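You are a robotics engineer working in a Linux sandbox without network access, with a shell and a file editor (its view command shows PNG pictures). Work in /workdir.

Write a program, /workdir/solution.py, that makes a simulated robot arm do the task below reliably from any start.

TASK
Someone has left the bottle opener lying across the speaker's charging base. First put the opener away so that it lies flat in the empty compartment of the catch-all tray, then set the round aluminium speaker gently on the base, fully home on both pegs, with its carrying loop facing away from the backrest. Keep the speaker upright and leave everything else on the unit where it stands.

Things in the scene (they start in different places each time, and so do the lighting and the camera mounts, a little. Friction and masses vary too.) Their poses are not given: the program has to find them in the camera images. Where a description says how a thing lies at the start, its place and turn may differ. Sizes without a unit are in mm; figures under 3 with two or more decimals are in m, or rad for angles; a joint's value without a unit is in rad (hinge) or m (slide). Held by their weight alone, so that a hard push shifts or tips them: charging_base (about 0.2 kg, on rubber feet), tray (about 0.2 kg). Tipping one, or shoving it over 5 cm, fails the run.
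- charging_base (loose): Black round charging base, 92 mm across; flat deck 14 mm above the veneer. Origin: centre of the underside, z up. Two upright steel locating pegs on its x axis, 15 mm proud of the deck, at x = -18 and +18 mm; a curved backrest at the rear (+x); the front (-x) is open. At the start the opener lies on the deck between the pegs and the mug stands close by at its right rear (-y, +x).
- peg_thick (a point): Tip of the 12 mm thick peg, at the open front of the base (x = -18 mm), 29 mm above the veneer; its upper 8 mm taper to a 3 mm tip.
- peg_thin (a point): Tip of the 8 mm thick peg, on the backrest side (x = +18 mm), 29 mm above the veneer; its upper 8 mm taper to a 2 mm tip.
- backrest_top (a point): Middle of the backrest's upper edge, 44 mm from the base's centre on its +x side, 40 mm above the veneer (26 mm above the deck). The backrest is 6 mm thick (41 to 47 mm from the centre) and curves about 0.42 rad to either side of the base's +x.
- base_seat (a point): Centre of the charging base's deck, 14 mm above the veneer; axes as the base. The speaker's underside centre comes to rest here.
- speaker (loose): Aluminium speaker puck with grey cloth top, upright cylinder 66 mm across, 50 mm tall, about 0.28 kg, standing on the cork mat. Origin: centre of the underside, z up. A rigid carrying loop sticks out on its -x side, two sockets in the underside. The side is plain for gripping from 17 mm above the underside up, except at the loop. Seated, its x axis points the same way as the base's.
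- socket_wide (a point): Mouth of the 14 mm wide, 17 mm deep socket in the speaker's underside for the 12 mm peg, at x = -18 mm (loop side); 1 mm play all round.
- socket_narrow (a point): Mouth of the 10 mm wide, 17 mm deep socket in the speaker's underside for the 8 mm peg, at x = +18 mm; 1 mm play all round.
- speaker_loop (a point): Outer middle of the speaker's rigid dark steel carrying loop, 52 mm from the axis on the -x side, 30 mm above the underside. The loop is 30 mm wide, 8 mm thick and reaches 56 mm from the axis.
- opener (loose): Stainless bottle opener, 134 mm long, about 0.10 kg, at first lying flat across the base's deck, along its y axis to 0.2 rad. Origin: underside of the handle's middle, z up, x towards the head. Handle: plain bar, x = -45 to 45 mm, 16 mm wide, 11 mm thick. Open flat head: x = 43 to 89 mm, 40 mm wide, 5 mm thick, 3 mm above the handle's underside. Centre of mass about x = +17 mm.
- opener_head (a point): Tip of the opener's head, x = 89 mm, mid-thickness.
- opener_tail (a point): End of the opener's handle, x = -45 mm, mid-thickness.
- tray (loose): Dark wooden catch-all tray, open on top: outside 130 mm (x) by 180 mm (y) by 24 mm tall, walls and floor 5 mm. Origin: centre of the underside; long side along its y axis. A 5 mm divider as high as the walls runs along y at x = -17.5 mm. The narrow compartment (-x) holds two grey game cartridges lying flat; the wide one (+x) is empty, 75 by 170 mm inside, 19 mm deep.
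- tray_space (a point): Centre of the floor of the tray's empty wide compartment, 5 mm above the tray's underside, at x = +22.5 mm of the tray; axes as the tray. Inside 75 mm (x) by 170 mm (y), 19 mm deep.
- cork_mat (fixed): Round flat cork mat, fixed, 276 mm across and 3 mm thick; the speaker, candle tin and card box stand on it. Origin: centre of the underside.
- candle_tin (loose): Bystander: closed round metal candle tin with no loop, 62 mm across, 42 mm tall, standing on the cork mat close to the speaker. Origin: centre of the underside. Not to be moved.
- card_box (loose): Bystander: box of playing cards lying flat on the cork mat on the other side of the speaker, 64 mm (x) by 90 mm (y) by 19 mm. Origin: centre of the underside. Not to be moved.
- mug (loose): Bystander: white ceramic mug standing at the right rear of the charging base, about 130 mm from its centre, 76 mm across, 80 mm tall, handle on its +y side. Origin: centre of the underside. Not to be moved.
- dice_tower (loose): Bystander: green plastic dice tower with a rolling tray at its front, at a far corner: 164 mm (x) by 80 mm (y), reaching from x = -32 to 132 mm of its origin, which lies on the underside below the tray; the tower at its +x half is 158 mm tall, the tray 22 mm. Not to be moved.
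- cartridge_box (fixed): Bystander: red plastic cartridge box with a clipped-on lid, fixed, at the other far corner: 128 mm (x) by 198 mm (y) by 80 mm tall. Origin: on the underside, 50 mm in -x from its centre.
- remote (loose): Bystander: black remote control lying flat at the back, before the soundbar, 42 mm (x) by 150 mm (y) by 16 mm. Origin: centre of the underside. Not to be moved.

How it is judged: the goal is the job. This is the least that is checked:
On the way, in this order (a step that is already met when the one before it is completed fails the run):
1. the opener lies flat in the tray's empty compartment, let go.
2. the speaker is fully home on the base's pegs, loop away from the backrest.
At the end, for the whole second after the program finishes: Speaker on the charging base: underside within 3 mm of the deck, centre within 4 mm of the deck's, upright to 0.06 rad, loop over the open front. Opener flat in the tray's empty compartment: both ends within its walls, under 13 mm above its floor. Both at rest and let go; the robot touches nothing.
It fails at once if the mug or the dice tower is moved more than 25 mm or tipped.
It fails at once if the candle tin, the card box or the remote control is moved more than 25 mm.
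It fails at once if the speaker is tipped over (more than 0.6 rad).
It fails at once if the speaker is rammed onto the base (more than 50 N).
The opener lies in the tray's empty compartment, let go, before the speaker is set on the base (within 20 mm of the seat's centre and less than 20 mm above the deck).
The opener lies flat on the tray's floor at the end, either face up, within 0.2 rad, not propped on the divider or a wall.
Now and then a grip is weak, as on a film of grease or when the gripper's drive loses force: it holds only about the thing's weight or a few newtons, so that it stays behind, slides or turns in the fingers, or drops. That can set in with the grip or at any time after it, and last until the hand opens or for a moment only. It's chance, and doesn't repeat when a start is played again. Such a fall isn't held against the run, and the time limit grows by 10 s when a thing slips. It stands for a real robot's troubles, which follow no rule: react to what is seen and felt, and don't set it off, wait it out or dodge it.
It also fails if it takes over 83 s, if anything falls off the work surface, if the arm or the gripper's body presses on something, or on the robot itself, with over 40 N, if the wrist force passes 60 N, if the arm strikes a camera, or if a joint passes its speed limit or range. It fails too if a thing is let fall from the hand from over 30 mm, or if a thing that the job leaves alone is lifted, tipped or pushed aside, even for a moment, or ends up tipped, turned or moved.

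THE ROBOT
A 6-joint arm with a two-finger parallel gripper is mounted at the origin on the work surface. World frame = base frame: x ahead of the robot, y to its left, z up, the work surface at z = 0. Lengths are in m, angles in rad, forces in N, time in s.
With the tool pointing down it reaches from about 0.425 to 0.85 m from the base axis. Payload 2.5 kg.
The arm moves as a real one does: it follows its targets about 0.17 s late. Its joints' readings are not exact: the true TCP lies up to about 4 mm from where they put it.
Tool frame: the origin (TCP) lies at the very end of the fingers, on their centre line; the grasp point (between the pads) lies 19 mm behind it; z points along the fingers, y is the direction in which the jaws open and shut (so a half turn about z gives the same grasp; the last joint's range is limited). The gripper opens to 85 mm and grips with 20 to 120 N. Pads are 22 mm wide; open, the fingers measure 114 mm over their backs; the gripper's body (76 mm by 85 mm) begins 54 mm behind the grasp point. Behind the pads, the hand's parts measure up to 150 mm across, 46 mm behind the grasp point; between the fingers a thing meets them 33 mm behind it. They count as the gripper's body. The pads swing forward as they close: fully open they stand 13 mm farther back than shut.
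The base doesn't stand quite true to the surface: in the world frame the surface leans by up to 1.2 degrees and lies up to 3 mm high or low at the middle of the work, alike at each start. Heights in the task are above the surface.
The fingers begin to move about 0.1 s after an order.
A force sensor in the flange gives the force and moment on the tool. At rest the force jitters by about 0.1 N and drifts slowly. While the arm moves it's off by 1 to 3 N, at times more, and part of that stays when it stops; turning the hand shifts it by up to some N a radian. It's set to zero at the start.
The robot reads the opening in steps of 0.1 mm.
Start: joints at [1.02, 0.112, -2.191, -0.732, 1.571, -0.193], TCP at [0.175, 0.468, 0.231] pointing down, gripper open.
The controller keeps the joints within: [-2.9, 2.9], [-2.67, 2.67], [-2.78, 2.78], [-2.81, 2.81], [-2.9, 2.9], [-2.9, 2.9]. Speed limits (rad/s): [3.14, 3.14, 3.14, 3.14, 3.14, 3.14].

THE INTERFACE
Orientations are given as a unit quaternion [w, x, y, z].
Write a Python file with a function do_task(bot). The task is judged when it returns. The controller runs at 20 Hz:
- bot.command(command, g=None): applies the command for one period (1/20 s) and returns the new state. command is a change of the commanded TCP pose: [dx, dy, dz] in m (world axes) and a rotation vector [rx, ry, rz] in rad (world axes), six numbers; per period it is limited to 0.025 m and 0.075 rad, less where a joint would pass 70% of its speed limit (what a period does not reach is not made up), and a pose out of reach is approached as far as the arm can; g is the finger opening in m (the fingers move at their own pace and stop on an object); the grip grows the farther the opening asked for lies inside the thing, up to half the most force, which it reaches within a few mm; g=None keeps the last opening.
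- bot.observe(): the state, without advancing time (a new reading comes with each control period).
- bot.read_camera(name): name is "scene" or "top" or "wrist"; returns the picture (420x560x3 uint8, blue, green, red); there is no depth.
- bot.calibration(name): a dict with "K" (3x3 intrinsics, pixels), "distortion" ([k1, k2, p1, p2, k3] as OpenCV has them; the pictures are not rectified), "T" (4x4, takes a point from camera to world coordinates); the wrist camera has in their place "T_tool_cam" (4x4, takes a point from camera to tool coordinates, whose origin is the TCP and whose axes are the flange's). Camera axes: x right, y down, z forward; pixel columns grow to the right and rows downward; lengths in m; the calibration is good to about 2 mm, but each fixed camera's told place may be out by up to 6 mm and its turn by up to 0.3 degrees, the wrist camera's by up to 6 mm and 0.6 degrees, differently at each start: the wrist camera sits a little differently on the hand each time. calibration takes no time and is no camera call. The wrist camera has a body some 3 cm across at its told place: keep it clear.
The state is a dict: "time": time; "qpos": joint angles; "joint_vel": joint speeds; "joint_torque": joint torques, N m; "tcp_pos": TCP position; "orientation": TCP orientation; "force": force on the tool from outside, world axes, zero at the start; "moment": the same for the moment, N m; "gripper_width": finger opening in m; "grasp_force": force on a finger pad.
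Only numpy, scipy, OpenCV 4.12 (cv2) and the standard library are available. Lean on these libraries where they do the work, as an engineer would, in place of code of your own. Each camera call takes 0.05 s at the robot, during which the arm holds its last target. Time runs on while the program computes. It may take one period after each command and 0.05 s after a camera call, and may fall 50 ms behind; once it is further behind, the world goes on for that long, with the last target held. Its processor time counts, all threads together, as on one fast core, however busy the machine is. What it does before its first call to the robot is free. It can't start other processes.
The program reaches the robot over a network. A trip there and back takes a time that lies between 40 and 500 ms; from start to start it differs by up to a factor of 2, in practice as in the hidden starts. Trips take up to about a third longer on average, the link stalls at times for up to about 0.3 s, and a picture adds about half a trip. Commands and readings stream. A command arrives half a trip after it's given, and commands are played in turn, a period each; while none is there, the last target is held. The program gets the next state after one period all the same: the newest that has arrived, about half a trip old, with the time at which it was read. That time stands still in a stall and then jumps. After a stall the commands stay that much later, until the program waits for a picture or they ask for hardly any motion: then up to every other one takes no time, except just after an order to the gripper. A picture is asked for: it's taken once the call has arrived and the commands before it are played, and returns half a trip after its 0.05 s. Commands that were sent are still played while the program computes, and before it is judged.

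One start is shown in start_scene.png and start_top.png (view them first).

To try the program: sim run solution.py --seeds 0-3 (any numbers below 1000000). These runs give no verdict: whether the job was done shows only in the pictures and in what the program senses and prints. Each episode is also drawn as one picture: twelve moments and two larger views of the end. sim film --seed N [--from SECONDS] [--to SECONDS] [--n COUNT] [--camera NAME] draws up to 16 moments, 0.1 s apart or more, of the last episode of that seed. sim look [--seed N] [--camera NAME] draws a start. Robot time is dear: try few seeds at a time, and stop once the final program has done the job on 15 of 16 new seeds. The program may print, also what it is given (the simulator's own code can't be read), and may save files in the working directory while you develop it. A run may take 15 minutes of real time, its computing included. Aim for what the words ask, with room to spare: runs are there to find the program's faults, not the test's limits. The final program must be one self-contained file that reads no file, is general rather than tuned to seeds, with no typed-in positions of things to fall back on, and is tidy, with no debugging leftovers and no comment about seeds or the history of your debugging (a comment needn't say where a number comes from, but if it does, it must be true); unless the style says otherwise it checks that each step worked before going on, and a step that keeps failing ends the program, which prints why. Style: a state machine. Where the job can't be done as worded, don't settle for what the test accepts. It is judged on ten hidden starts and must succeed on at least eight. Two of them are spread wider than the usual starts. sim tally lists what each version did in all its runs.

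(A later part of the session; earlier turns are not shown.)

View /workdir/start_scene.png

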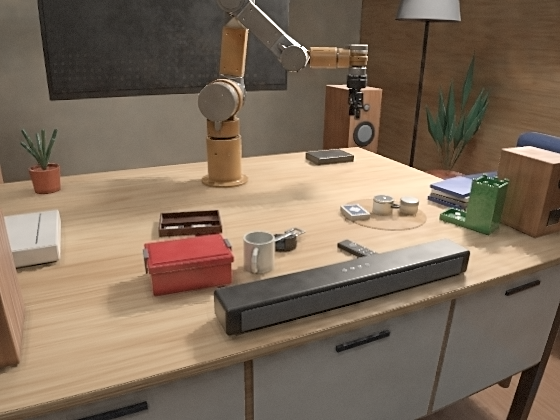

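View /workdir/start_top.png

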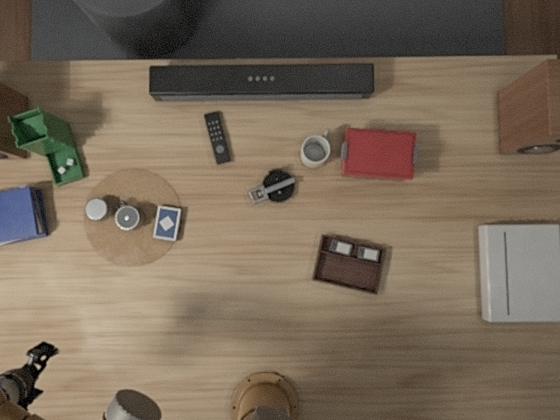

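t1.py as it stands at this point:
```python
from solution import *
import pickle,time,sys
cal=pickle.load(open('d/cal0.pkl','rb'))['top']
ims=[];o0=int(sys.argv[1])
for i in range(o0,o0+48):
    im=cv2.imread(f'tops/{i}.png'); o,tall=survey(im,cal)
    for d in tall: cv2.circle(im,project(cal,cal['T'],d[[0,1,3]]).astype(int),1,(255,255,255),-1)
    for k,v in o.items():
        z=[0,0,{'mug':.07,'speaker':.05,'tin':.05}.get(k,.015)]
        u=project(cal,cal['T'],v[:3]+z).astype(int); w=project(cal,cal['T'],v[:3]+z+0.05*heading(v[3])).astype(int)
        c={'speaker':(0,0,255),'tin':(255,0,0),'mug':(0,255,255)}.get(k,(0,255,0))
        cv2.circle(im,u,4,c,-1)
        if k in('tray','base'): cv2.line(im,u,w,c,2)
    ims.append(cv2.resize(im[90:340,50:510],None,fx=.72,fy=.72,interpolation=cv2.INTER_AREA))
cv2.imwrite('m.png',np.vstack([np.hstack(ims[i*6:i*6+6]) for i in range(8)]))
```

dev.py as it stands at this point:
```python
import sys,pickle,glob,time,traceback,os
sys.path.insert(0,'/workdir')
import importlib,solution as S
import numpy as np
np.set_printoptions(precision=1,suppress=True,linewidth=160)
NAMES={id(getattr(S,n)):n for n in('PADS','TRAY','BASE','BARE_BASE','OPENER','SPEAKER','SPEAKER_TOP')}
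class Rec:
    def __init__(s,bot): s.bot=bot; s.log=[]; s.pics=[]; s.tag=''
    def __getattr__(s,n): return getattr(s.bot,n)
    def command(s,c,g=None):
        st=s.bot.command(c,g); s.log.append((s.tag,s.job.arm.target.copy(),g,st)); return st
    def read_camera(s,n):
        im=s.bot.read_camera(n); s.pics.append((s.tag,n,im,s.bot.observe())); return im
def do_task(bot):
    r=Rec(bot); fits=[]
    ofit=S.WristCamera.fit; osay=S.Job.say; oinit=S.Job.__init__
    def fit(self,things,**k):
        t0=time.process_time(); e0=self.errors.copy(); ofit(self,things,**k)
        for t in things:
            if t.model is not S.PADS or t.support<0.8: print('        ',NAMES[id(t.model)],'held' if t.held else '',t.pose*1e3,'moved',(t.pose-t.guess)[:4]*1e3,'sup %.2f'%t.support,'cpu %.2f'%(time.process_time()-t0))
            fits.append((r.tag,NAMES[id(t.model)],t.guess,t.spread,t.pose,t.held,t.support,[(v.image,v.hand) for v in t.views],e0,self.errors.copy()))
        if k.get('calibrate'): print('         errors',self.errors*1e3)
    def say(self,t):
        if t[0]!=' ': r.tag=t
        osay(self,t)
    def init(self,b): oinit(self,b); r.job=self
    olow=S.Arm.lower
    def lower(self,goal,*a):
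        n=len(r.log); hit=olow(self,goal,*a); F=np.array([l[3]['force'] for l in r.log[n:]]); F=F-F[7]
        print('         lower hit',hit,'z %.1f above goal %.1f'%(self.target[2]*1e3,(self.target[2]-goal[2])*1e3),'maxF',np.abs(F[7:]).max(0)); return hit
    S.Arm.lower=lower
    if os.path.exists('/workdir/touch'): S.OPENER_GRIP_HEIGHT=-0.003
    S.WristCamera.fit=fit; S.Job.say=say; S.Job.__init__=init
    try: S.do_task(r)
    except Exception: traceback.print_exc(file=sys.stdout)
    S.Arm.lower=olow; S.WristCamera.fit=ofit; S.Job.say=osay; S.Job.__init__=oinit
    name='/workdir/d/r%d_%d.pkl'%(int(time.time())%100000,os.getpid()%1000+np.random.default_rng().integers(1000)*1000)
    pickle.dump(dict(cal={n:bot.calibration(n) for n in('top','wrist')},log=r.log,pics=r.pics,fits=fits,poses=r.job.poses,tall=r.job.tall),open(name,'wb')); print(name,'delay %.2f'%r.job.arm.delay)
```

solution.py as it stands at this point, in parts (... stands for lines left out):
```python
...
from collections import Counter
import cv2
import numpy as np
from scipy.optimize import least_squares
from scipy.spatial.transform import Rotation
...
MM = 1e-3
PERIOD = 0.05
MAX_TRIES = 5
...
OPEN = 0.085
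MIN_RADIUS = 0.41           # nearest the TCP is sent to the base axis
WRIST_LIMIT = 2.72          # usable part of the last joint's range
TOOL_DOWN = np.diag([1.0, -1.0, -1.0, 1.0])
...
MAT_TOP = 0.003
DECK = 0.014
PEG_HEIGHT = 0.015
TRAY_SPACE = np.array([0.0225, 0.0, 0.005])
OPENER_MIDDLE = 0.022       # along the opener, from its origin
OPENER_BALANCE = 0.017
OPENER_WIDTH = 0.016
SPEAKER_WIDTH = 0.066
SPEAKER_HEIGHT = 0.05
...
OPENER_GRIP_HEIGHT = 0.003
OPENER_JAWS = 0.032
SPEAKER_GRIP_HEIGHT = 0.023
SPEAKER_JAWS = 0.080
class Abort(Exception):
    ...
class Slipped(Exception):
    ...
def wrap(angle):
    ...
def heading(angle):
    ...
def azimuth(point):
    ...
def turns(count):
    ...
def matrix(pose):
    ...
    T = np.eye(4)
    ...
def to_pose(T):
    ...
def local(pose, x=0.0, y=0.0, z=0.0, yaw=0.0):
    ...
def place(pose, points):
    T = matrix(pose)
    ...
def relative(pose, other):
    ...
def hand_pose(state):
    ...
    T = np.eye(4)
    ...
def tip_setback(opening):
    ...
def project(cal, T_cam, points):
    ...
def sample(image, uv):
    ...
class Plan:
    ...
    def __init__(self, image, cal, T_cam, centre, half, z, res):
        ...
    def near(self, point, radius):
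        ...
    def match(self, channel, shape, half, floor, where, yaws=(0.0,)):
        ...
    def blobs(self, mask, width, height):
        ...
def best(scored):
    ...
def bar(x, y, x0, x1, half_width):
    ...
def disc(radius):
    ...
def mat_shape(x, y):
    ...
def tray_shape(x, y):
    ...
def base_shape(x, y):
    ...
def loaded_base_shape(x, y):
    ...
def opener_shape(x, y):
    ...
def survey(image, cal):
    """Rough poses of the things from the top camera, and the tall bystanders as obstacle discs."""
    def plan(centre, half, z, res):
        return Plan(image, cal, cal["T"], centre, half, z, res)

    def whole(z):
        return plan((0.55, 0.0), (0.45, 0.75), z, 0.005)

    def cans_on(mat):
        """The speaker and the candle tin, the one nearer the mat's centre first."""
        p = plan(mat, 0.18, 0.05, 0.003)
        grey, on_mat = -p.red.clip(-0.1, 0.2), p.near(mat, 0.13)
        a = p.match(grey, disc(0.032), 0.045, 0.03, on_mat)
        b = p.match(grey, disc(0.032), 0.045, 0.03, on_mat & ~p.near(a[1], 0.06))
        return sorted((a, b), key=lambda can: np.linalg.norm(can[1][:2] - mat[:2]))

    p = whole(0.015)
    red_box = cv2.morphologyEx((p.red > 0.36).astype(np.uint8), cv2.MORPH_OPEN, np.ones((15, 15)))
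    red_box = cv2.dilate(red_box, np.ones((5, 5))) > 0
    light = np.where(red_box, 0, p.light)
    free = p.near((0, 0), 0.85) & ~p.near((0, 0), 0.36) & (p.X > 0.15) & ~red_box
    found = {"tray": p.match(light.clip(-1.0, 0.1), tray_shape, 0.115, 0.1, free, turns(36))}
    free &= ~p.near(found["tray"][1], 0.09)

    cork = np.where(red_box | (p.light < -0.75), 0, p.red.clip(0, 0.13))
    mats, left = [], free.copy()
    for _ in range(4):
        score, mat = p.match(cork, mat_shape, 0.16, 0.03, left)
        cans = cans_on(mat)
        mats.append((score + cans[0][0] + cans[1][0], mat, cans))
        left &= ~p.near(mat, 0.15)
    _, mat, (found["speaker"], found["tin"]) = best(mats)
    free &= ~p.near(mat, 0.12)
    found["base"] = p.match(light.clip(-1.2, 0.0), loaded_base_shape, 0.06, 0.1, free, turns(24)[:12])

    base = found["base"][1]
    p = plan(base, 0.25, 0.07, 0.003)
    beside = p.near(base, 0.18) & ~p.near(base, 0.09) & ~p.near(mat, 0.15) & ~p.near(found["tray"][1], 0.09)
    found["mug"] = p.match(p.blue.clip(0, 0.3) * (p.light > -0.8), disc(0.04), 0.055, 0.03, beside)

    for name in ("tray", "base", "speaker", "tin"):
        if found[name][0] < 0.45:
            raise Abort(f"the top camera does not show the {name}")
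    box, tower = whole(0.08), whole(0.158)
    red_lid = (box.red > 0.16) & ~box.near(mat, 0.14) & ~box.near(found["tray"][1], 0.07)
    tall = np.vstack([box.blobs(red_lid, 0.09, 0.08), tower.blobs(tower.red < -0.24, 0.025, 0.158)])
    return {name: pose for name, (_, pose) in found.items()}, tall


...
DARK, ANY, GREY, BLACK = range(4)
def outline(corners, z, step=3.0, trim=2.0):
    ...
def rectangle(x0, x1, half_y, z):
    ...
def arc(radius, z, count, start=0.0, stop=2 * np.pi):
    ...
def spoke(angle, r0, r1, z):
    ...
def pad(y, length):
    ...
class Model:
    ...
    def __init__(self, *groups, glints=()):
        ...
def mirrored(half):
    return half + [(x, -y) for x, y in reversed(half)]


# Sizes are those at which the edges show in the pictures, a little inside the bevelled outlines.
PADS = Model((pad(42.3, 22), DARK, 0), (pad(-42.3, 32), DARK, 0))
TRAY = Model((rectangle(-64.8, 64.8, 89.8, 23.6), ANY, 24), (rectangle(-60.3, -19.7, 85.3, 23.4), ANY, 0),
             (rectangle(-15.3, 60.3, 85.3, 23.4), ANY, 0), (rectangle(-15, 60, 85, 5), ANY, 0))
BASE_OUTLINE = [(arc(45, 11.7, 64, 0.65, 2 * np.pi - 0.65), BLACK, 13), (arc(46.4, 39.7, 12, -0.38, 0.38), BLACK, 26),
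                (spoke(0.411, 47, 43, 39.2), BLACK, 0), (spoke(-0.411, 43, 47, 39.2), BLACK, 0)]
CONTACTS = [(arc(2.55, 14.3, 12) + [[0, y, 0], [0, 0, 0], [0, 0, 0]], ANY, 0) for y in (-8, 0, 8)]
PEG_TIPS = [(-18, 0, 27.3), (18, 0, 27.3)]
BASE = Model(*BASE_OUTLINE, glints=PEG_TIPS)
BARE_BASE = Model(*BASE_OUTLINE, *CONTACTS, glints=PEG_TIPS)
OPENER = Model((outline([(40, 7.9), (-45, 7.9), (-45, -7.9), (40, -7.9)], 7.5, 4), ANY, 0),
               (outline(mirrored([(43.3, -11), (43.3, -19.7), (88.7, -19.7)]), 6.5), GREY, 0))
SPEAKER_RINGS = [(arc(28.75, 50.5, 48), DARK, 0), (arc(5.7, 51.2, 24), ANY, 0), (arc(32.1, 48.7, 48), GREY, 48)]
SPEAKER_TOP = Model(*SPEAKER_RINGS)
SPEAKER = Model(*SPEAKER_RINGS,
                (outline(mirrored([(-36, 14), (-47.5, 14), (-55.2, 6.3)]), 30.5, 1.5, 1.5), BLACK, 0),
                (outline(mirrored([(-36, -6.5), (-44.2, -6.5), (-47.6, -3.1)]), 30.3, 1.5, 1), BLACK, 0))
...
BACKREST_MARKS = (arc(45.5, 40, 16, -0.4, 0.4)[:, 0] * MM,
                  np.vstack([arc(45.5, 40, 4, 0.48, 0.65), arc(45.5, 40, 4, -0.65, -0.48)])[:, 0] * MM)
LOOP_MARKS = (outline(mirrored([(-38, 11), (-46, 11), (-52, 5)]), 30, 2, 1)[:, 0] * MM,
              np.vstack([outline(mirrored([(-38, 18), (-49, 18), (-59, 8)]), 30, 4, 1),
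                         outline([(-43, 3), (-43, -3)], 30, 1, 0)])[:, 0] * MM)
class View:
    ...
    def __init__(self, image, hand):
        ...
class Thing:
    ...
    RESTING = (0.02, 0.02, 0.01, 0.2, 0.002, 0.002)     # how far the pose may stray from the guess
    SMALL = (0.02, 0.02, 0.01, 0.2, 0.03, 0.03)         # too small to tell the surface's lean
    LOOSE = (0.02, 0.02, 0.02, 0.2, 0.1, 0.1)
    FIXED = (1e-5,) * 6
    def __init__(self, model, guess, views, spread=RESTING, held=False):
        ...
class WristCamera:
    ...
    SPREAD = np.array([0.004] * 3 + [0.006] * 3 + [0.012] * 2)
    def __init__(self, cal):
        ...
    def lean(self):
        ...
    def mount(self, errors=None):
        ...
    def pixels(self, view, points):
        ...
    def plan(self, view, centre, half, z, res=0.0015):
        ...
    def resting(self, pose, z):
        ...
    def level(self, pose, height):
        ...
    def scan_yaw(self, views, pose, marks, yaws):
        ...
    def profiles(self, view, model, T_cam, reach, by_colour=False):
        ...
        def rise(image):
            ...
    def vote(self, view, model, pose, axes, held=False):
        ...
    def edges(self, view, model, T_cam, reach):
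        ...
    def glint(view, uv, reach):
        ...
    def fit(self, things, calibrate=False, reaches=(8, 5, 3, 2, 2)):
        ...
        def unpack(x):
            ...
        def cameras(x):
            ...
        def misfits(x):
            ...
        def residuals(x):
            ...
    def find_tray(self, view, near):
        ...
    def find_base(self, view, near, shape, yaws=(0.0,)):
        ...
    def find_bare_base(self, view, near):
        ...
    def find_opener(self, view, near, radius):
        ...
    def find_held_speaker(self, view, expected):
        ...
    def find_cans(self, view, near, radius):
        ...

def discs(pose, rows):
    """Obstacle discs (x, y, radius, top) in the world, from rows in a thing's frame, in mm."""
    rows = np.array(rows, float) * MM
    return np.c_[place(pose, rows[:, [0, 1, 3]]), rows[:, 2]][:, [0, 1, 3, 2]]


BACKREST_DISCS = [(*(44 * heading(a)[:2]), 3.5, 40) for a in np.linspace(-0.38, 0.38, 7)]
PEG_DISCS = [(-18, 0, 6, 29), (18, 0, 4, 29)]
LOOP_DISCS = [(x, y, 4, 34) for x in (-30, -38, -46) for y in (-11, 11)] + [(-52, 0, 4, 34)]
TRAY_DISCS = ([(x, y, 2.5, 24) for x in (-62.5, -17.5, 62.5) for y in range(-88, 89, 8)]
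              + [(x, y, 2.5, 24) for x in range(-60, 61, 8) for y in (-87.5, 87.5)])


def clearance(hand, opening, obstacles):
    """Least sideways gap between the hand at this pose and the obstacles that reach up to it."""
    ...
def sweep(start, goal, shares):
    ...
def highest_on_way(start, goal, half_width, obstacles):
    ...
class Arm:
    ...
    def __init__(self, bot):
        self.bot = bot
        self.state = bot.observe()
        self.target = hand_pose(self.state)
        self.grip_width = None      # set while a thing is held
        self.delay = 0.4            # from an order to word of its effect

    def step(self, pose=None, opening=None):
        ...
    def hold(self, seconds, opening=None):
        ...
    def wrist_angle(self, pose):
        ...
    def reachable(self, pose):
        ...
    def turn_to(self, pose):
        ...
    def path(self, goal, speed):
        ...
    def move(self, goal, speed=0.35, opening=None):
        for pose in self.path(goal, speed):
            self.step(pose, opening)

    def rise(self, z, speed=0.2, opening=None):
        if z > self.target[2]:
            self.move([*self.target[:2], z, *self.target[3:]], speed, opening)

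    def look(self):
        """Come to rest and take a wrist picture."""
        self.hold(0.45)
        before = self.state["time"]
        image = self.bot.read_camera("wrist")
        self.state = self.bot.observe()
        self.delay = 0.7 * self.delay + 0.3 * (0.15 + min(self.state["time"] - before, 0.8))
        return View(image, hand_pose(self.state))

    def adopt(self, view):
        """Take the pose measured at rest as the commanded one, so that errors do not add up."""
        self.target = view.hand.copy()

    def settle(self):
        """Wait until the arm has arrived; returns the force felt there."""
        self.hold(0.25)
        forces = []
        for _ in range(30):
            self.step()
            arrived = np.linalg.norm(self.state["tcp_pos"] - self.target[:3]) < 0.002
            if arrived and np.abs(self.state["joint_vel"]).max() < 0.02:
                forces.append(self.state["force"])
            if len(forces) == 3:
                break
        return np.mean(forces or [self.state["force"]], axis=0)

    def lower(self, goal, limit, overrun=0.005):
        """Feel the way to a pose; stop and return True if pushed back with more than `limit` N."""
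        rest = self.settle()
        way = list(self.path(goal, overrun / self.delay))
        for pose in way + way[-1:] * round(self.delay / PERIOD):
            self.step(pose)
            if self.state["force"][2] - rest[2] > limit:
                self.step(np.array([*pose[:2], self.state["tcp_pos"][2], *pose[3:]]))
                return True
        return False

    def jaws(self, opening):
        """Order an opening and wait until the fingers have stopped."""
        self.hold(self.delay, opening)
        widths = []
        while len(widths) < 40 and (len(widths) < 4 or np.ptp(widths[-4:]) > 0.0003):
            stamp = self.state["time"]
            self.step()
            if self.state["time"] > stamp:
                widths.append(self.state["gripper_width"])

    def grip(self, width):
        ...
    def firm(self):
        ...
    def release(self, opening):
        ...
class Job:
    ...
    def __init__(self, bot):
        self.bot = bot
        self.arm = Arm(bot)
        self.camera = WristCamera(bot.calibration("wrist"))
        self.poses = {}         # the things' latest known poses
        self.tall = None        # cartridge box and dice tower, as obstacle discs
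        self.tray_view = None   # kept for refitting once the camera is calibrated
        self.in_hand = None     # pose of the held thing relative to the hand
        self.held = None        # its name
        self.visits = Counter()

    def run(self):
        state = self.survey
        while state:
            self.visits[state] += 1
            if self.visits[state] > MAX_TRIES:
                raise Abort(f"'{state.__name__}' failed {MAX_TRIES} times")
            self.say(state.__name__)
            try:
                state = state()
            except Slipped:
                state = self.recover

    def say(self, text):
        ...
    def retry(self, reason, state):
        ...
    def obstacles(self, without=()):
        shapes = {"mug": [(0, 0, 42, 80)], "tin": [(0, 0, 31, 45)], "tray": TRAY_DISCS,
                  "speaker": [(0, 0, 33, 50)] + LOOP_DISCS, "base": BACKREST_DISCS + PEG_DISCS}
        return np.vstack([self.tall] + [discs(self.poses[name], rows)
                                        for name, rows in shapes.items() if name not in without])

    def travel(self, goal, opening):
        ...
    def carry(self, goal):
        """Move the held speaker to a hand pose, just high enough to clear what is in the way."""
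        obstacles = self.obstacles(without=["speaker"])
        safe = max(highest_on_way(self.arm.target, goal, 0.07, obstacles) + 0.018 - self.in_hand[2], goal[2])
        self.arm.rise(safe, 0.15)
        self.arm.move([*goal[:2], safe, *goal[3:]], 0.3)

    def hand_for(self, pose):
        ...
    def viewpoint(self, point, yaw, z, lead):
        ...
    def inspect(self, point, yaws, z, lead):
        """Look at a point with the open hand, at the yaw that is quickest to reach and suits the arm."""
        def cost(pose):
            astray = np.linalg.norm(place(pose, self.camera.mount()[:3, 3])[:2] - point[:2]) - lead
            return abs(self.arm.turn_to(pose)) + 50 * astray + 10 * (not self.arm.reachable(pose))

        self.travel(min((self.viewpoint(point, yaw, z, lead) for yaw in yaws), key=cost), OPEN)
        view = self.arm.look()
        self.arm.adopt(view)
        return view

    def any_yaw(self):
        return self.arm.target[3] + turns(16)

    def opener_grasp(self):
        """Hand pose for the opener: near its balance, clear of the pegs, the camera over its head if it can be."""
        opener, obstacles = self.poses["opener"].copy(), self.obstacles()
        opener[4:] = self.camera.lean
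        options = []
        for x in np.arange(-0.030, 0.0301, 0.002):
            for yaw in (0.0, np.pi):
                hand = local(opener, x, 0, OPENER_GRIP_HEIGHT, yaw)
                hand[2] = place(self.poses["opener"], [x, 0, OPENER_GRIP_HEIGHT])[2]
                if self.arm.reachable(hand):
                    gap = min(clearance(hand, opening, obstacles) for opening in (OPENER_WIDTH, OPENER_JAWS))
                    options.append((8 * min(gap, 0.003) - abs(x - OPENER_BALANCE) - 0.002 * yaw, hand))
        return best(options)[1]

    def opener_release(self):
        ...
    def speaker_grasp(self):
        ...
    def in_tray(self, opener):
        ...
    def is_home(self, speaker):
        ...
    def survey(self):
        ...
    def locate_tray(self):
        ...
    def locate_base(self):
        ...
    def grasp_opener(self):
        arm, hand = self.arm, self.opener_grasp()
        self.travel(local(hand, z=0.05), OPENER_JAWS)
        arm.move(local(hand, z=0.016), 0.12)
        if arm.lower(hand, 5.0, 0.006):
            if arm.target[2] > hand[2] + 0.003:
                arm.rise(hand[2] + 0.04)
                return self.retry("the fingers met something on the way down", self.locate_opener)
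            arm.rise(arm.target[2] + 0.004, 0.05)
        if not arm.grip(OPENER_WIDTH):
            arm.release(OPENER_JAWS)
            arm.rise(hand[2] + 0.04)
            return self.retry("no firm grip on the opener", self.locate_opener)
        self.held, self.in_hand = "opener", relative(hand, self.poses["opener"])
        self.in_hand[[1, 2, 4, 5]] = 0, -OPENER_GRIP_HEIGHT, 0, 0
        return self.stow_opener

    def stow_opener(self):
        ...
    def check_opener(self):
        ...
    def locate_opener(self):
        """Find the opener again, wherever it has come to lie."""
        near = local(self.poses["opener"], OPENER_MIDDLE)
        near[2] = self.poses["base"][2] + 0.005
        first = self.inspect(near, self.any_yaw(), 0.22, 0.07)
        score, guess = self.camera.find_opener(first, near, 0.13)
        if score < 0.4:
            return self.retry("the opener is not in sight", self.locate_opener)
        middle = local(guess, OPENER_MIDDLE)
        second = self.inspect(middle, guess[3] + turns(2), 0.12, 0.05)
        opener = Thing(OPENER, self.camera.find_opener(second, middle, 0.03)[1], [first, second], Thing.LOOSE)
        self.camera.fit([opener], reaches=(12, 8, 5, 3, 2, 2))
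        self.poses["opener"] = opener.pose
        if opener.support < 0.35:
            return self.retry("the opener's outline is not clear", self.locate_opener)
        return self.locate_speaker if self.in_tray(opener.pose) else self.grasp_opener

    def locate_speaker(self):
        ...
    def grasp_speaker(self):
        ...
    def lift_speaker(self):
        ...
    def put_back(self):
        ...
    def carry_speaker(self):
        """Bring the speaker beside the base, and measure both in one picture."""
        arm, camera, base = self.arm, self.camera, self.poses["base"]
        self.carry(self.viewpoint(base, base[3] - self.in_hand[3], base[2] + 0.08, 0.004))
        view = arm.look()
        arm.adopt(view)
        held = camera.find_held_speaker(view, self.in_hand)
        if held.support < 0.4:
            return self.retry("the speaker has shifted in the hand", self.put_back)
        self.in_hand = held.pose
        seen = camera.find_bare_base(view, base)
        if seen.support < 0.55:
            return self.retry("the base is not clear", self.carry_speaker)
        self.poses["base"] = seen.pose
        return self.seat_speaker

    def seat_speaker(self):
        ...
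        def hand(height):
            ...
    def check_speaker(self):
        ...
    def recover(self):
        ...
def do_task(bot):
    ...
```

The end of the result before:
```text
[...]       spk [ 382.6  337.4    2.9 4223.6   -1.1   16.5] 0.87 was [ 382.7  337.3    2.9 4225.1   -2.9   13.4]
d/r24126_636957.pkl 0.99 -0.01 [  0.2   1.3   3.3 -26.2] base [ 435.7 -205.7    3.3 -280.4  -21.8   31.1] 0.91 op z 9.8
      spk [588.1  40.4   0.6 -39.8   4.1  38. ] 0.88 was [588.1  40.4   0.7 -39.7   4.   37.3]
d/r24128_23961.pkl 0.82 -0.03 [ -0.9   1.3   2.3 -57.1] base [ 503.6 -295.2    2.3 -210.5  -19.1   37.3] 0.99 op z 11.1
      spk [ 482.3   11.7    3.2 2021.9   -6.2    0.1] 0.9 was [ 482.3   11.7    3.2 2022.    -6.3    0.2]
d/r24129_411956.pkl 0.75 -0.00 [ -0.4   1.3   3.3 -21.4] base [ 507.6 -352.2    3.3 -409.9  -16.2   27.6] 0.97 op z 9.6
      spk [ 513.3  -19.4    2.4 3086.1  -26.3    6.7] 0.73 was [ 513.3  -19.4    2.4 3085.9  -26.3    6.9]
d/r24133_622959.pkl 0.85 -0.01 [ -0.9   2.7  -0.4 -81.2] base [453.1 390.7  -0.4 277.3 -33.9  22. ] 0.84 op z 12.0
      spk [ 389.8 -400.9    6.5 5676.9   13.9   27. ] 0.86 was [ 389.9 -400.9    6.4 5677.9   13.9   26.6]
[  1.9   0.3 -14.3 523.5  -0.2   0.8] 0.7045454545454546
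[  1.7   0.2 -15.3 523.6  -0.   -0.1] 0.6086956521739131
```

```bash
cd /workdir; python3 - <<'E'
s=open('solution.py').read()
def rep(a,b,n=1):
    global s
    assert s.count(a)==n,(s.count(a),a)
    s=s.replace(a,b)
a=s.index("    def look(self)"); b=s.index("    def lower(")
s=s[:a]+'''    def settle(self):
        """Wait until the arm is at rest, and return the force felt there.

        The pose measured at rest is taken as the commanded one, so that small errors do not add up.
        """
        self.hold(0.25)
        still = []
        for _ in range(30):
            stamp = self.state["time"]
            self.step()
            arrived = np.linalg.norm(self.state["tcp_pos"] - self.target[:3]) < self.slack
            if not arrived or np.abs(self.state["joint_vel"]).max() > 0.02:
                still = []
            elif self.state["time"] > stamp:
                still.append(self.state["force"])
            if len(still) == 3:
                self.target, self.slack = hand_pose(self.state), 0.0025
                return np.mean(still, axis=0)
        return self.state["force"]

    def look(self):
        """Come to rest and take a wrist picture."""
        self.settle()
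        before = self.state["time"]
        image = self.bot.read_camera("wrist")
        self.state = self.bot.observe()
        self.delay = 0.7 * self.delay + 0.3 * (0.15 + min(self.state["time"] - before, 0.8))
        return View(image, hand_pose(self.state))

'''+s[b:]
rep("        self.grip_width = None      # set while","        self.slack = 0.01           # how far the arm may rest from the target; at first it sags\n        self.grip_width = None      # set while")
rep('''        view = self.arm.look()
        self.arm.adopt(view)
        return view
''','''        return self.arm.look()
''')
rep("        arm.adopt(view)\n","")
rep('''        return self.arm.target[3] + turns(16)
''','''        """Yaws to look from; a state that is being repeated looks from a new side."""
        return self.arm.target[3] + (turns(16)[3:-2] if self.repeating else turns(16))
''')
rep('''            try:
                state = state()
            except Slipped:
                state = self.recover
''','''            try:
                following = state()
            except Slipped:
                following = self.recover
            state, self.repeating = following, following == state
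''')
rep("        self.visits = Counter()\n","        self.visits = Counter()\n        self.repeating = False\n")
rep('''    box, tower = whole(0.08), whole(0.158)
''','''    box, tower = whole(0.08), whole(0.158)
    green = [cv2.morphologyEx((p.red < -0.2).astype(np.uint8), cv2.MORPH_CLOSE, np.ones((7, 7))) for p in (tower, whole(0.03))]
''')
rep("tower.blobs(tower.red < -0.24, 0.025, 0.158)","tower.blobs(green[0] & green[1], 0.02, 0.158)")
rep("outline([(40, 7.9), (-45, 7.9), (-45, -7.9), (40, -7.9)], 7.5, 4)","outline([(40, 7.7), (-44.6, 7.7), (-44.6, -7.7), (40, -7.7)], 7.5, 4)")
rep("(43.3, -11), (43.3, -19.7), (88.7, -19.7)","(43.3, -11), (43.3, -19.5), (88.3, -19.5)")
rep("if arm.target[2] > hand[2] + 0.003:\n                arm.rise(hand[2] + 0.04)","if arm.target[2] > hand[2] + 0.005:\n                arm.rise(hand[2] + 0.04)")
rep("arm.rise(arm.target[2] + 0.004, 0.05)","arm.rise(arm.target[2] + 0.0035, 0.05)")
rep('''        opener, obstacles = self.poses["opener"].copy(), self.obstacles()
        opener[4:] = self.camera.lean
        options = []''','''        opener, obstacles = self.poses["opener"], self.obstacles()
        options = []''')
rep('''                hand[2] = place(self.poses["opener"], [x, 0, OPENER_GRIP_HEIGHT])[2]
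''','')
rep('''        self.poses["opener"] = opener.pose
        if opener.support < 0.35:
            return self.retry("the opener's outline is not clear", self.locate_opener)
''','''        if opener.support < 0.4:
            return self.retry("the opener's outline is not clear", self.locate_opener)
        pose = self.poses["opener"] = self.camera.level(opener.pose, 0.007)
        across = heading(pose[3] + np.pi / 2)[:2]
        pitch = (opener.pose[4:] - pose[4:]) @ across
        if abs(pitch) > 0.08:       # propped up on something: the hand has to lean with it
            pose[4:] += pitch * across
''')
rep('''self.held, self.in_hand = "opener", relative(hand, self.poses["opener"])
        self.in_hand[[1, 2, 4, 5]] = 0, -OPENER_GRIP_HEIGHT, 0, 0
''','''self.held, self.in_hand = "opener", relative(hand, self.poses["opener"])
''')
rep('"base": BACKREST_DISCS + PEG_DISCS}','"base": BASE_DISCS}')
rep('''BACKREST_DISCS = [(*(44 * heading(a)[:2]), 3.5, 40) for a in np.linspace(-0.38, 0.38, 7)]
PEG_DISCS = [(-18, 0, 6, 29), (18, 0, 4, 29)]
''','''BASE_DISCS = ([(0, 0, 46, 10), (-18, 0, 6, 29), (18, 0, 4, 29)]
              + [(*(44 * heading(a)[:2]), 3.5, 40) for a in np.linspace(-0.38, 0.38, 7)])
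''')
rep("goal, 0.07, obstacles)","goal, 0.08, obstacles)")
rep('''        if arm.lower(hand, 5.0, 0.006):''','''        if arm.lower(hand, 4.0, 0.005):''')
rep("        arm.move(local(hand, z=0.016), 0.12)\n","        arm.move(local(hand, z=0.018), 0.12)\n")
open('solution.py','w').write(s)
s=open('dev.py').read()
rep("    S.WristCamera.fit=fit;","""    og,osg=S.Job.opener_grasp,S.Job.speaker_grasp
    def opener_grasp(self):
        h=og(self); print('         opener grip x %.0f gap %.1f q6 %.2f'%(S.relative(self.poses['opener'],h)[0]*1e3,1e3*min(S.clearance(h,w,self.obstacles()) for w in(.016,S.OPENER_JAWS)),self.arm.wrist_angle(h))); return h
    def speaker_grasp(self):
        h=osg(self); print('         speaker grip yaw %.2f gap %.1f'%(S.relative(self.poses['speaker'],h)[3],1e3*S.clearance(h,S.SPEAKER_JAWS,self.obstacles(['speaker'])))); return h
    S.Job.opener_grasp,S.Job.speaker_grasp=opener_grasp,speaker_grasp
    S.WristCamera.fit=fit;""")
rep("    S.Arm.lower=olow;","    S.Job.opener_grasp,S.Job.speaker_grasp=og,osg; S.Arm.lower=olow;")
open('dev.py','w').write(s)
E
cat > devdrop.py <<'E'
import sys; sys.path.insert(0,'/workdir')
import dev, numpy as np
class Dropper:
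    "test only: lets go of each thing once, part of the way through its carry"
    def __init__(s,bot): s.bot=bot; s.g=None; s.n=0; s.done=set(); s.start=None; s.rng=np.random.default_rng(); s.dist=s.rng.uniform(0.05,0.22)
    def __getattr__(s,n): return getattr(s.bot,n)
    def command(s,c,g=None):
        if g is not None: s.g=g
        st=s.bot.observe(); what=st['gripper_width']>0.04
        if st['grasp_force']>30 and s.n==0:
            if s.start is None: s.start=st['tcp_pos']
            if what not in s.done and np.linalg.norm((st['tcp_pos']-s.start)[:2])>s.dist:
                s.done.add(what); s.n=7; s.w=st['gripper_width']+0.005; print('   DROP at',st['tcp_pos']*1e3)
        elif s.n==0: s.start=None
        if s.n>0: s.n-=1; g=s.w if s.n else s.g
        return s.bot.command(c,g)
def do_task(bot): dev.do_task(Dropper(bot))
E
python3 t1.py 0; sim run devdrop.py --seeds 9-12 | grep -v -e errors -e TRAY -e "  BASE" | cut -c1-150
```

View /workdir/m.png

```text
seed 9: ran (49.85 s, 1.18 s of it while the program computed)
  peaks (forces smoothed over 0.04 s; joint_speed as a share of its limit): {'wrist_N': 30.57, 'joint_speed': 0.42}
  printed:
      0.0 s  survey
      0.0 s  locate_tray
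      2.6 s  locate_base
             OPENER  [ 460.  -242.5   15.9 1931.1   -4.6   19.3] moved [-0.4 -0.1  1.8 -5.8] sup 0.77 cpu 0.17
             OPENER  [ 459.7 -242.7   16.1 1930.7  -18.8   58.7] moved [-0.3 -0.1  0.3 -0.3] sup 0.76 cpu 0.10
      7.2 s  grasp_opener
             opener grip x 16 gap 4.1 q6 -2.56
             lower hit False z 20.0 above goal 0.0 maxF [0.9 0.8 1.4]
     11.5 s  stow_opener
       DROP at [523.4 -18.3  84.6]
     14.0 s  recover
     14.2 s    the opener slipped
     14.2 s  locate_opener
             OPENER  [ 519.4  116.8   19.5 1982.5 -167.5  -96.8] moved [-0.1  0.7 11.4 -7.6] sup 0.75 cpu 0.03
     17.0 s  grasp_opener
             opener grip x -24 gap 17.8 q6 -1.97
             lower hit False z 26.9 above goal 0.0 maxF [0.7 1.1 0.6]
     20.7 s  stow_opener
             OPENER held [ 23.9  -3.1 -15.3  51.9  14.4 -34.5] moved [ -0.1  -3.1 -12.3  51.9] sup 0.68 cpu 0.02
             lower hit True z 16.7 above goal 17.7 maxF [1.2 1.1 4. ]
     24.5 s    the opener has turned in the fingers: easing the grip so that it lays itself flat
             lower hit True z 4.4 above goal 5.4 maxF [ 2.7  1.9 11.8]
     27.5 s  check_opener
             OPENER  [ 509.2  174.     4.3 1947.9   28.5   15.8] moved [ 0.5  0.5  1.3 11.1] sup 0.67 cpu 0.02
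     28.9 s  locate_speaker
             speaker grip yaw 3.14 gap 15.1
             SPEAKER  [ 549.5  -85.3    3.7 4180.9  -23.4   -8.2] moved [ 2.5 -0.8 -2.3 32.1] sup 0.77 cpu 0.03
     32.8 s  grasp_speaker
             speaker grip yaw 3.14 gap 16.6
             lower hit False z 18.9 above goal 0.0 maxF [1.6 0.9 0.9]
     36.1 s  lift_speaker
             SPEAKER held [    1.      0.2   -15.6 -3162.7    -0.1     0.1] moved [ 0.   0.2  0.2 -1.1] sup 0.62 cpu 0.01
     37.0 s  carry_speaker
             SPEAKER held [    0.9     0.3   -16.1 -3167.2    -0.1    -0.5] moved [-0.1  0.  -0.6 -4.5] sup 0.70 cpu 0.01
             BARE_BASE  [ 459.9 -251.1    3.7  279.9  -11.3   25.8] moved [-0.4  0.2  0.6  4.7] sup 0.97 cpu 0.02
     41.4 s  seat_speaker
             lower hit False z 37.8 above goal 0.0 maxF [1. 1. 1.]
             lower hit True z 33.5 above goal 2.7 maxF [3.3 2.  6.6]
     47.3 s  check_speaker
             SPEAKER  [ 460.8 -251.6   18.9  278.3  -17.5   13.4] moved [ 0.6 -0.7 -1.7 -1.6] sup 0.75 cpu 0.02
     48.5 s  done: the opener is in the tray and the speaker is home
    /workdir/d/r24336_93611.pkl delay 0.30
seed 10: ran (83.31 s, 2.27 s of it while the program computed)
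  peaks (forces smoothed over 0.04 s; joint_speed as a share of its limit): {'wrist_N': 10.48, 'joint_speed': 0.45}
  printed:
      0.0 s  survey
      0.0 s  locate_tray
      2.5 s  locate_base
             OPENER  [ 510.2 -172.3   14.6 1111.4  -14.5   21.2] moved [ 1.1  1.2  0.4 10.9] sup 0.75 cpu 0.14
             OPENER  [ 510.  -172.2   16.3 1108.7  -28.2   45. ] moved [-0.2  0.   1.7 -2.8] sup 0.92 cpu 0.15
      7.8 s  grasp_opener
             opener grip x 16 gap 4.9 q6 -1.57
             lower hit False z 18.5 above goal 0.0 maxF [0.8 0.7 1.1]
     12.1 s  stow_opener
       DROP at [578.7 -15.   84. ]
     14.6 s  recover
     14.8 s    the opener slipped
     14.8 s  locate_opener
             OPENER  [580.9 115.2   1.7 752.8 158.3 107. ] moved [ 0.8 -0.9 -5.7 20.7] sup 0.54 cpu 0.05
     18.0 s  grasp_opener
             opener grip x 16 gap 55.8 q6 -0.70
             lower hit False z 4.3 above goal 0.0 maxF [1.  0.8 1.1]
     22.0 s  stow_opener
             OPENER held [-14.    0.8   0.4  -9.2  15.3  33.9] moved [ 2.   0.8  3.4 -9.2] sup 0.69 cpu 0.02
             lower hit True z 5.0 above goal 8.5 maxF [2.5 0.5 6.3]
     28.3 s  check_opener
             OPENER  [552.  344.3   1.9 540.6 -14.6 -48.1] moved [-0.6 -0.4  1.5 -9.7] sup 0.70 cpu 0.02
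     29.8 s  locate_speaker
             speaker grip yaw -2.79 gap 36.9
             SPEAKER  [ 543.8   30.2    2.6 2516.2    6.     1.6] moved [ 1.3  1.2  2.6 -7.3] sup 0.94 cpu 0.06
     33.6 s  grasp_speaker
             speaker grip yaw -2.88 gap 41.7
             lower hit False z 17.7 above goal 0.0 maxF [0.8 1.7 0.9]
     37.0 s  lift_speaker
             SPEAKER held [   1.4   -0.   -15.9 2888.9   -0.1    0.8] moved [-0.1 -0.   0.4  9.1] sup 0.73 cpu 0.01
     37.9 s  carry_speaker
       DROP at [579.3 -98.2  80.6]
     40.8 s  recover
     41.1 s    the speaker slipped
     41.1 s  locate_speaker
             speaker grip yaw -2.53 gap 25.8
             SPEAKER  [ 590.1 -150.6   -0.6 5709.8    8.4  -26.8] moved [ 2.8  1.2 -4.7 -2.5] sup 0.65 cpu 0.03
     43.8 s  grasp_speaker
             speaker grip yaw -2.53 gap 26.3
             lower hit False z 14.5 above goal 0.0 maxF [0.9 1.4 1.5]
     47.4 s  lift_speaker
             SPEAKER held [   0.6   -0.   -14.3 2477.8   -0.     0.7] moved [  0.1  -0.    0.3 -12.9] sup 0.51 cpu 0.01
     48.4 s  carry_speaker
             SPEAKER held [   0.5    0.   -14.5 2539.5   -0.1    0.9] moved [-0.1  0.1 -0.2  1.7] sup 0.47 cpu 0.01
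             BARE_BASE  [ 507.  -180.7    2.8 -346.1  -14.6   16. ] moved [  0.5   0.3   0.8 -20.4] sup 0.96 cpu 0.02
     50.2 s  seat_speaker
             lower hit True z 45.5 above goal 10.2 maxF [1.3 1.3 9.8]
             SPEAKER held [   0.5    0.   -14.5 2537.8   -0.2    1.2] moved [-0.  -0.   0.1 -1.8] sup 0.43 cpu 0.01
     54.0 s    the speaker stopped short of the deck
     54.0 s  carry_speaker
             SPEAKER held [   0.9    0.   -13.8 2599.3   -0.2    1.6] moved [-0.6  0.  -0.6  1.6] sup 0.54 cpu 0.01
             BARE_BASE  [ 507.  -180.6    2.9 -349.1  -14.7   15.9] moved [-0.4  0.1  0.2 -3. ] sup 0.93 cpu 0.01
     55.5 s  seat_speaker
             lower hit True z 45.5 above goal 10.8 maxF [0.7 1.8 5.9]
             SPEAKER held [   0.6    0.   -14.1 2593.9   -0.3    2. ] moved [-0.3 -0.  -0.3 -5.5] sup 0.45 cpu 0.01
     59.1 s    the speaker stopped short of the deck
     59.1 s  put_back
             lower hit True z 14.9 above goal 1.4 maxF [1.7 1.  7.6]
     65.5 s  locate_speaker
             speaker grip yaw -2.79 gap 49.9
             SPEAKER  [ 596.7 -151.7   -1.2  200.6    2.  -120. ] moved [  6.7   0.   -0.5 -21.2] sup 0.74 cpu 0.05
     68.6 s  grasp_speaker
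             speaker grip yaw -2.79 gap 52.1
             lower hit False z 13.9 above goal -0.0 maxF [1.3 0.6 1. ]
     72.1 s  lift_speaker
             SPEAKER held [   3.9    0.4  -14.8 2768.    -0.1  -70.7] moved [ 0.9  0.4  0.9 -4.6] sup 0.54 cpu 0.01
     73.1 s  carry_speaker
             SPEAKER held [   4.6    0.7  -13.7 2748.6   -0.2  -71.4] moved [0.2 0.2 0.5 0.7] sup 0.47 cpu 0.01
             BARE_BASE  [ 506.8 -180.7    2.9 -347.5  -14.6   16. ] moved [0.3 0.4 0.  1.7] sup 1.01 cpu 0.01
     75.1 s  seat_speaker
             lower hit False z 34.9 above goal 0.0 maxF [0.7 2.8 2. ]
             lower hit True z 32.7 above goal 4.7 maxF [2.9 2.  5.4]
     80.6 s  check_speaker
             SPEAKER  [ 505.9 -178.    17.1 -292.4   -7.8   23.2] moved [-0.2  0.5  0.1 15. ] sup 0.89 cpu 0.01
     81.9 s  done: the opener is in the tray and the speaker is home
    /workdir/d/r24360_980610.pkl delay 0.31
seed 11: ran (49.76 s, 1.32 s of it while the program computed)
  peaks (forces smoothed over 0.04 s; joint_speed as a share of its limit): {'wrist_N': 11.89, 'joint_speed': 0.43}
  printed:
      0.0 s  survey
      0.0 s  locate_tray
      3.2 s  locate_base
             OPENER  [ 405.7  287.9   12.  1164.5   -7.7   12.9] moved [ -1.   -0.9  -2.2 -13.6] sup 0.89 cpu 0.17
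             OPENER  [ 405.5  288.    12.  1161.3   -8.2   24.9] moved [-0.1  0.1  0.1 -3.2] sup 0.90 cpu 0.14
      7.7 s  grasp_opener
             opener grip x 30 gap 3.6 q6 -0.71
             lower hit False z 17.9 above goal 0.0 maxF [1.  1.7 1.4]
     12.2 s  stow_opener
       DROP at [473.5 153.8 113.5]
     14.7 s  recover
     14.7 s    the opener slipped
     14.7 s  locate_opener
             OPENER  [ 478.8  -32.5   12.1 1585.3  139.4   39.8] moved [ -1.5   0.2   6.  -12.2] sup 0.77 cpu 0.03
     17.6 s  grasp_opener
             opener grip x 14 gap 2.3 q6 -1.81
             lower hit False z 16.9 above goal 0.0 maxF [1.4 1.  1.3]
     21.4 s  stow_opener
             OPENER held [-12.    0.5  -0.5  -7.7  29.3  36.4] moved [ 2.   0.5  2.5 -7.7] sup 0.69 cpu 0.03
             lower hit True z 9.6 above goal 8.6 maxF [1.3 1.3 8.5]
     27.0 s  check_opener
             OPENER  [ 471.   -65.6    6.8 1640.5   17.5   -4.7] moved [-1.7  0.5  2.1 -7.8] sup 0.76 cpu 0.04
     28.2 s  locate_speaker
             speaker grip yaw -3.14 gap 16.5
             SPEAKER  [ 444.2 -310.1    5.2 2876.9   -8.6    5.6] moved [ 1.2 -0.6 -3.8  4.3] sup 0.84 cpu 0.04
     33.2 s  grasp_speaker
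             speaker grip yaw -3.14 gap 16.4
             lower hit False z 20.4 above goal 0.0 maxF [1.  1.2 0.9]
     36.6 s  lift_speaker
             SPEAKER held [   1.5    0.   -14.8 3141.5   -0.3    1.3] moved [ 0.   0.   0.4 -0.1] sup 0.83 cpu 0.01
     37.6 s  carry_speaker
       DROP at [ 526.9 -149.7  191.3]
     40.6 s  recover
     40.6 s    the speaker slipped
     40.6 s  locate_speaker
     42.1 s    no upright speaker in sight
     42.1 s  locate_speaker
     44.1 s    no upright speaker in sight
     44.1 s  locate_speaker
     46.3 s    no upright speaker in sight
     46.3 s  locate_speaker
     48.4 s    no upright speaker in sight
     48.4 s  giving up: 'locate_speaker' failed 5 times
    /workdir/d/r24330_767613.pkl delay 0.34
seed 12: ran (63.25 s, 1.64 s of it while the program computed)
  peaks (forces smoothed over 0.04 s; joint_speed as a share of its limit): {'wrist_N': 12.51, 'joint_speed': 0.45}
  printed:
      0.0 s  survey
      0.0 s  locate_tray
             PADS held [ 0.  0.  0. -0.  0.  0.] moved [ 0.  0.  0. -0.] sup 0.64 cpu 0.03
             PADS held [0. 0. 0. 0. 0. 0.] moved [0. 0. 0. 0.] sup 0.58 cpu 0.03
      2.2 s  locate_base
             OPENER  [ 420.9 -228.9   15.6 1247.    13.6   11.5] moved [ 3.1  1.7  1.4 15.6] sup 0.82 cpu 0.12
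             OPENER  [ 420.7 -229.    15.8 1247.5   17.8   18.8] moved [-0.1 -0.   0.2  0.5] sup 0.86 cpu 0.09
      7.9 s  grasp_opener
             opener grip x 24 gap 4.6 q6 -1.88
             lower hit False z 20.4 above goal 0.0 maxF [1.  1.1 0.9]
     12.2 s  stow_opener
       DROP at [528.  -68.5 191.5]
     15.1 s  recover
     15.1 s    the opener slipped
     15.1 s  locate_opener
             OPENER  [ 563.4   91.4   13.2 2120.1 -131.6  -70.1] moved [-1.2 -0.5  4.6 -0.9] sup 0.88 cpu 0.03
     18.4 s  grasp_opener
             opener grip x 16 gap 33.9 q6 -2.09
             lower hit False z 13.8 above goal -0.0 maxF [0.8 1.1 1. ]
     23.0 s  stow_opener
             OPENER held [-16.1   0.2   1.   -7.8 -25.2  82.4] moved [-0.1  0.2  4.  -7.8] sup 0.69 cpu 0.02
             lower hit True z 5.3 above goal 8.4 maxF [1.1 0.8 5.4]
     31.0 s  check_opener
             OPENER  [ 559.4  352.7    4.  1828.4   51.3  -15. ] moved [ 0.4 -0.1  3.7 -4.2] sup 0.83 cpu 0.02
     32.8 s  locate_speaker
             speaker grip yaw -2.97 gap 14.3
             SPEAKER  [ 558.5  -25.6    1.9 1967.   -17.1   13.2] moved [ 0.5 -1.1 -1.1  7.2] sup 0.88 cpu 0.03
     38.8 s  grasp_speaker
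             speaker grip yaw -3.05 gap 17.2
             lower hit False z 17.1 above goal 0.0 maxF [1.1 1.5 1. ]
     42.2 s  lift_speaker
             SPEAKER held [   1.1    0.1  -14.7 3055.    -0.2    0.9] moved [0.1 0.1 0.5 0.7] sup 0.73 cpu 0.01
     43.1 s  carry_speaker
       DROP at [ 516.6 -180.7   82.4]
     45.9 s  recover
     46.1 s    the speaker slipped
     46.1 s  locate_speaker
             speaker grip yaw -2.88 gap 10.6
             SPEAKER  [ 529.  -194.3    1.1 5988.5   25.7   20. ] moved [ 1.   1.9 -4.5  7.1] sup 0.90 cpu 0.03
     49.0 s  grasp_speaker
             speaker grip yaw -2.88 gap 11.3
             lower hit False z 16.3 above goal 0.0 maxF [0.7 1.3 0.9]
     52.4 s  lift_speaker
             SPEAKER held [   0.2    0.1  -15.5 2863.2    0.    -1.7] moved [0.2 0.1 0.3 3.4] sup 0.68 cpu 0.02
     53.3 s  carry_speaker
             SPEAKER held [   0.2    0.2  -15.6 2863.5    0.1   -3.4] moved [ 0.   0.  -0.1  0.3] sup 0.71 cpu 0.01
             BARE_BASE  [ 421.2 -228.5    4.5 -319.6   -6.7    7.7] moved [-0.  -0.4  0.9 10.9] sup 0.97 cpu 0.02
     54.9 s  seat_speaker
             lower hit False z 38.0 above goal 0.0 maxF [1.5 0.8 1. ]
             lower hit True z 33.3 above goal 2.3 maxF [3.4 1.7 7.3]
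     60.7 s  check_speaker
             SPEAKER  [ 421.  -229.    18.8 -320.6  -12.2   27.2] moved [-0.3 -0.7  0.3 -1. ] sup 0.87 cpu 0.01
     61.9 s  done: the opener is in the tray and the speaker is home
    /workdir/d/r24340_173612.pkl delay 0.29
seed 9 drawn, picture: /workdir/pics/film_23_9.png
seed 10 drawn, picture: /workdir/pics/film_23_10.png
seed 11 drawn, picture: /workdir/pics/film_23_11.png
seed 12 drawn, picture: /workdir/pics/film_23_12.png
4 run
```

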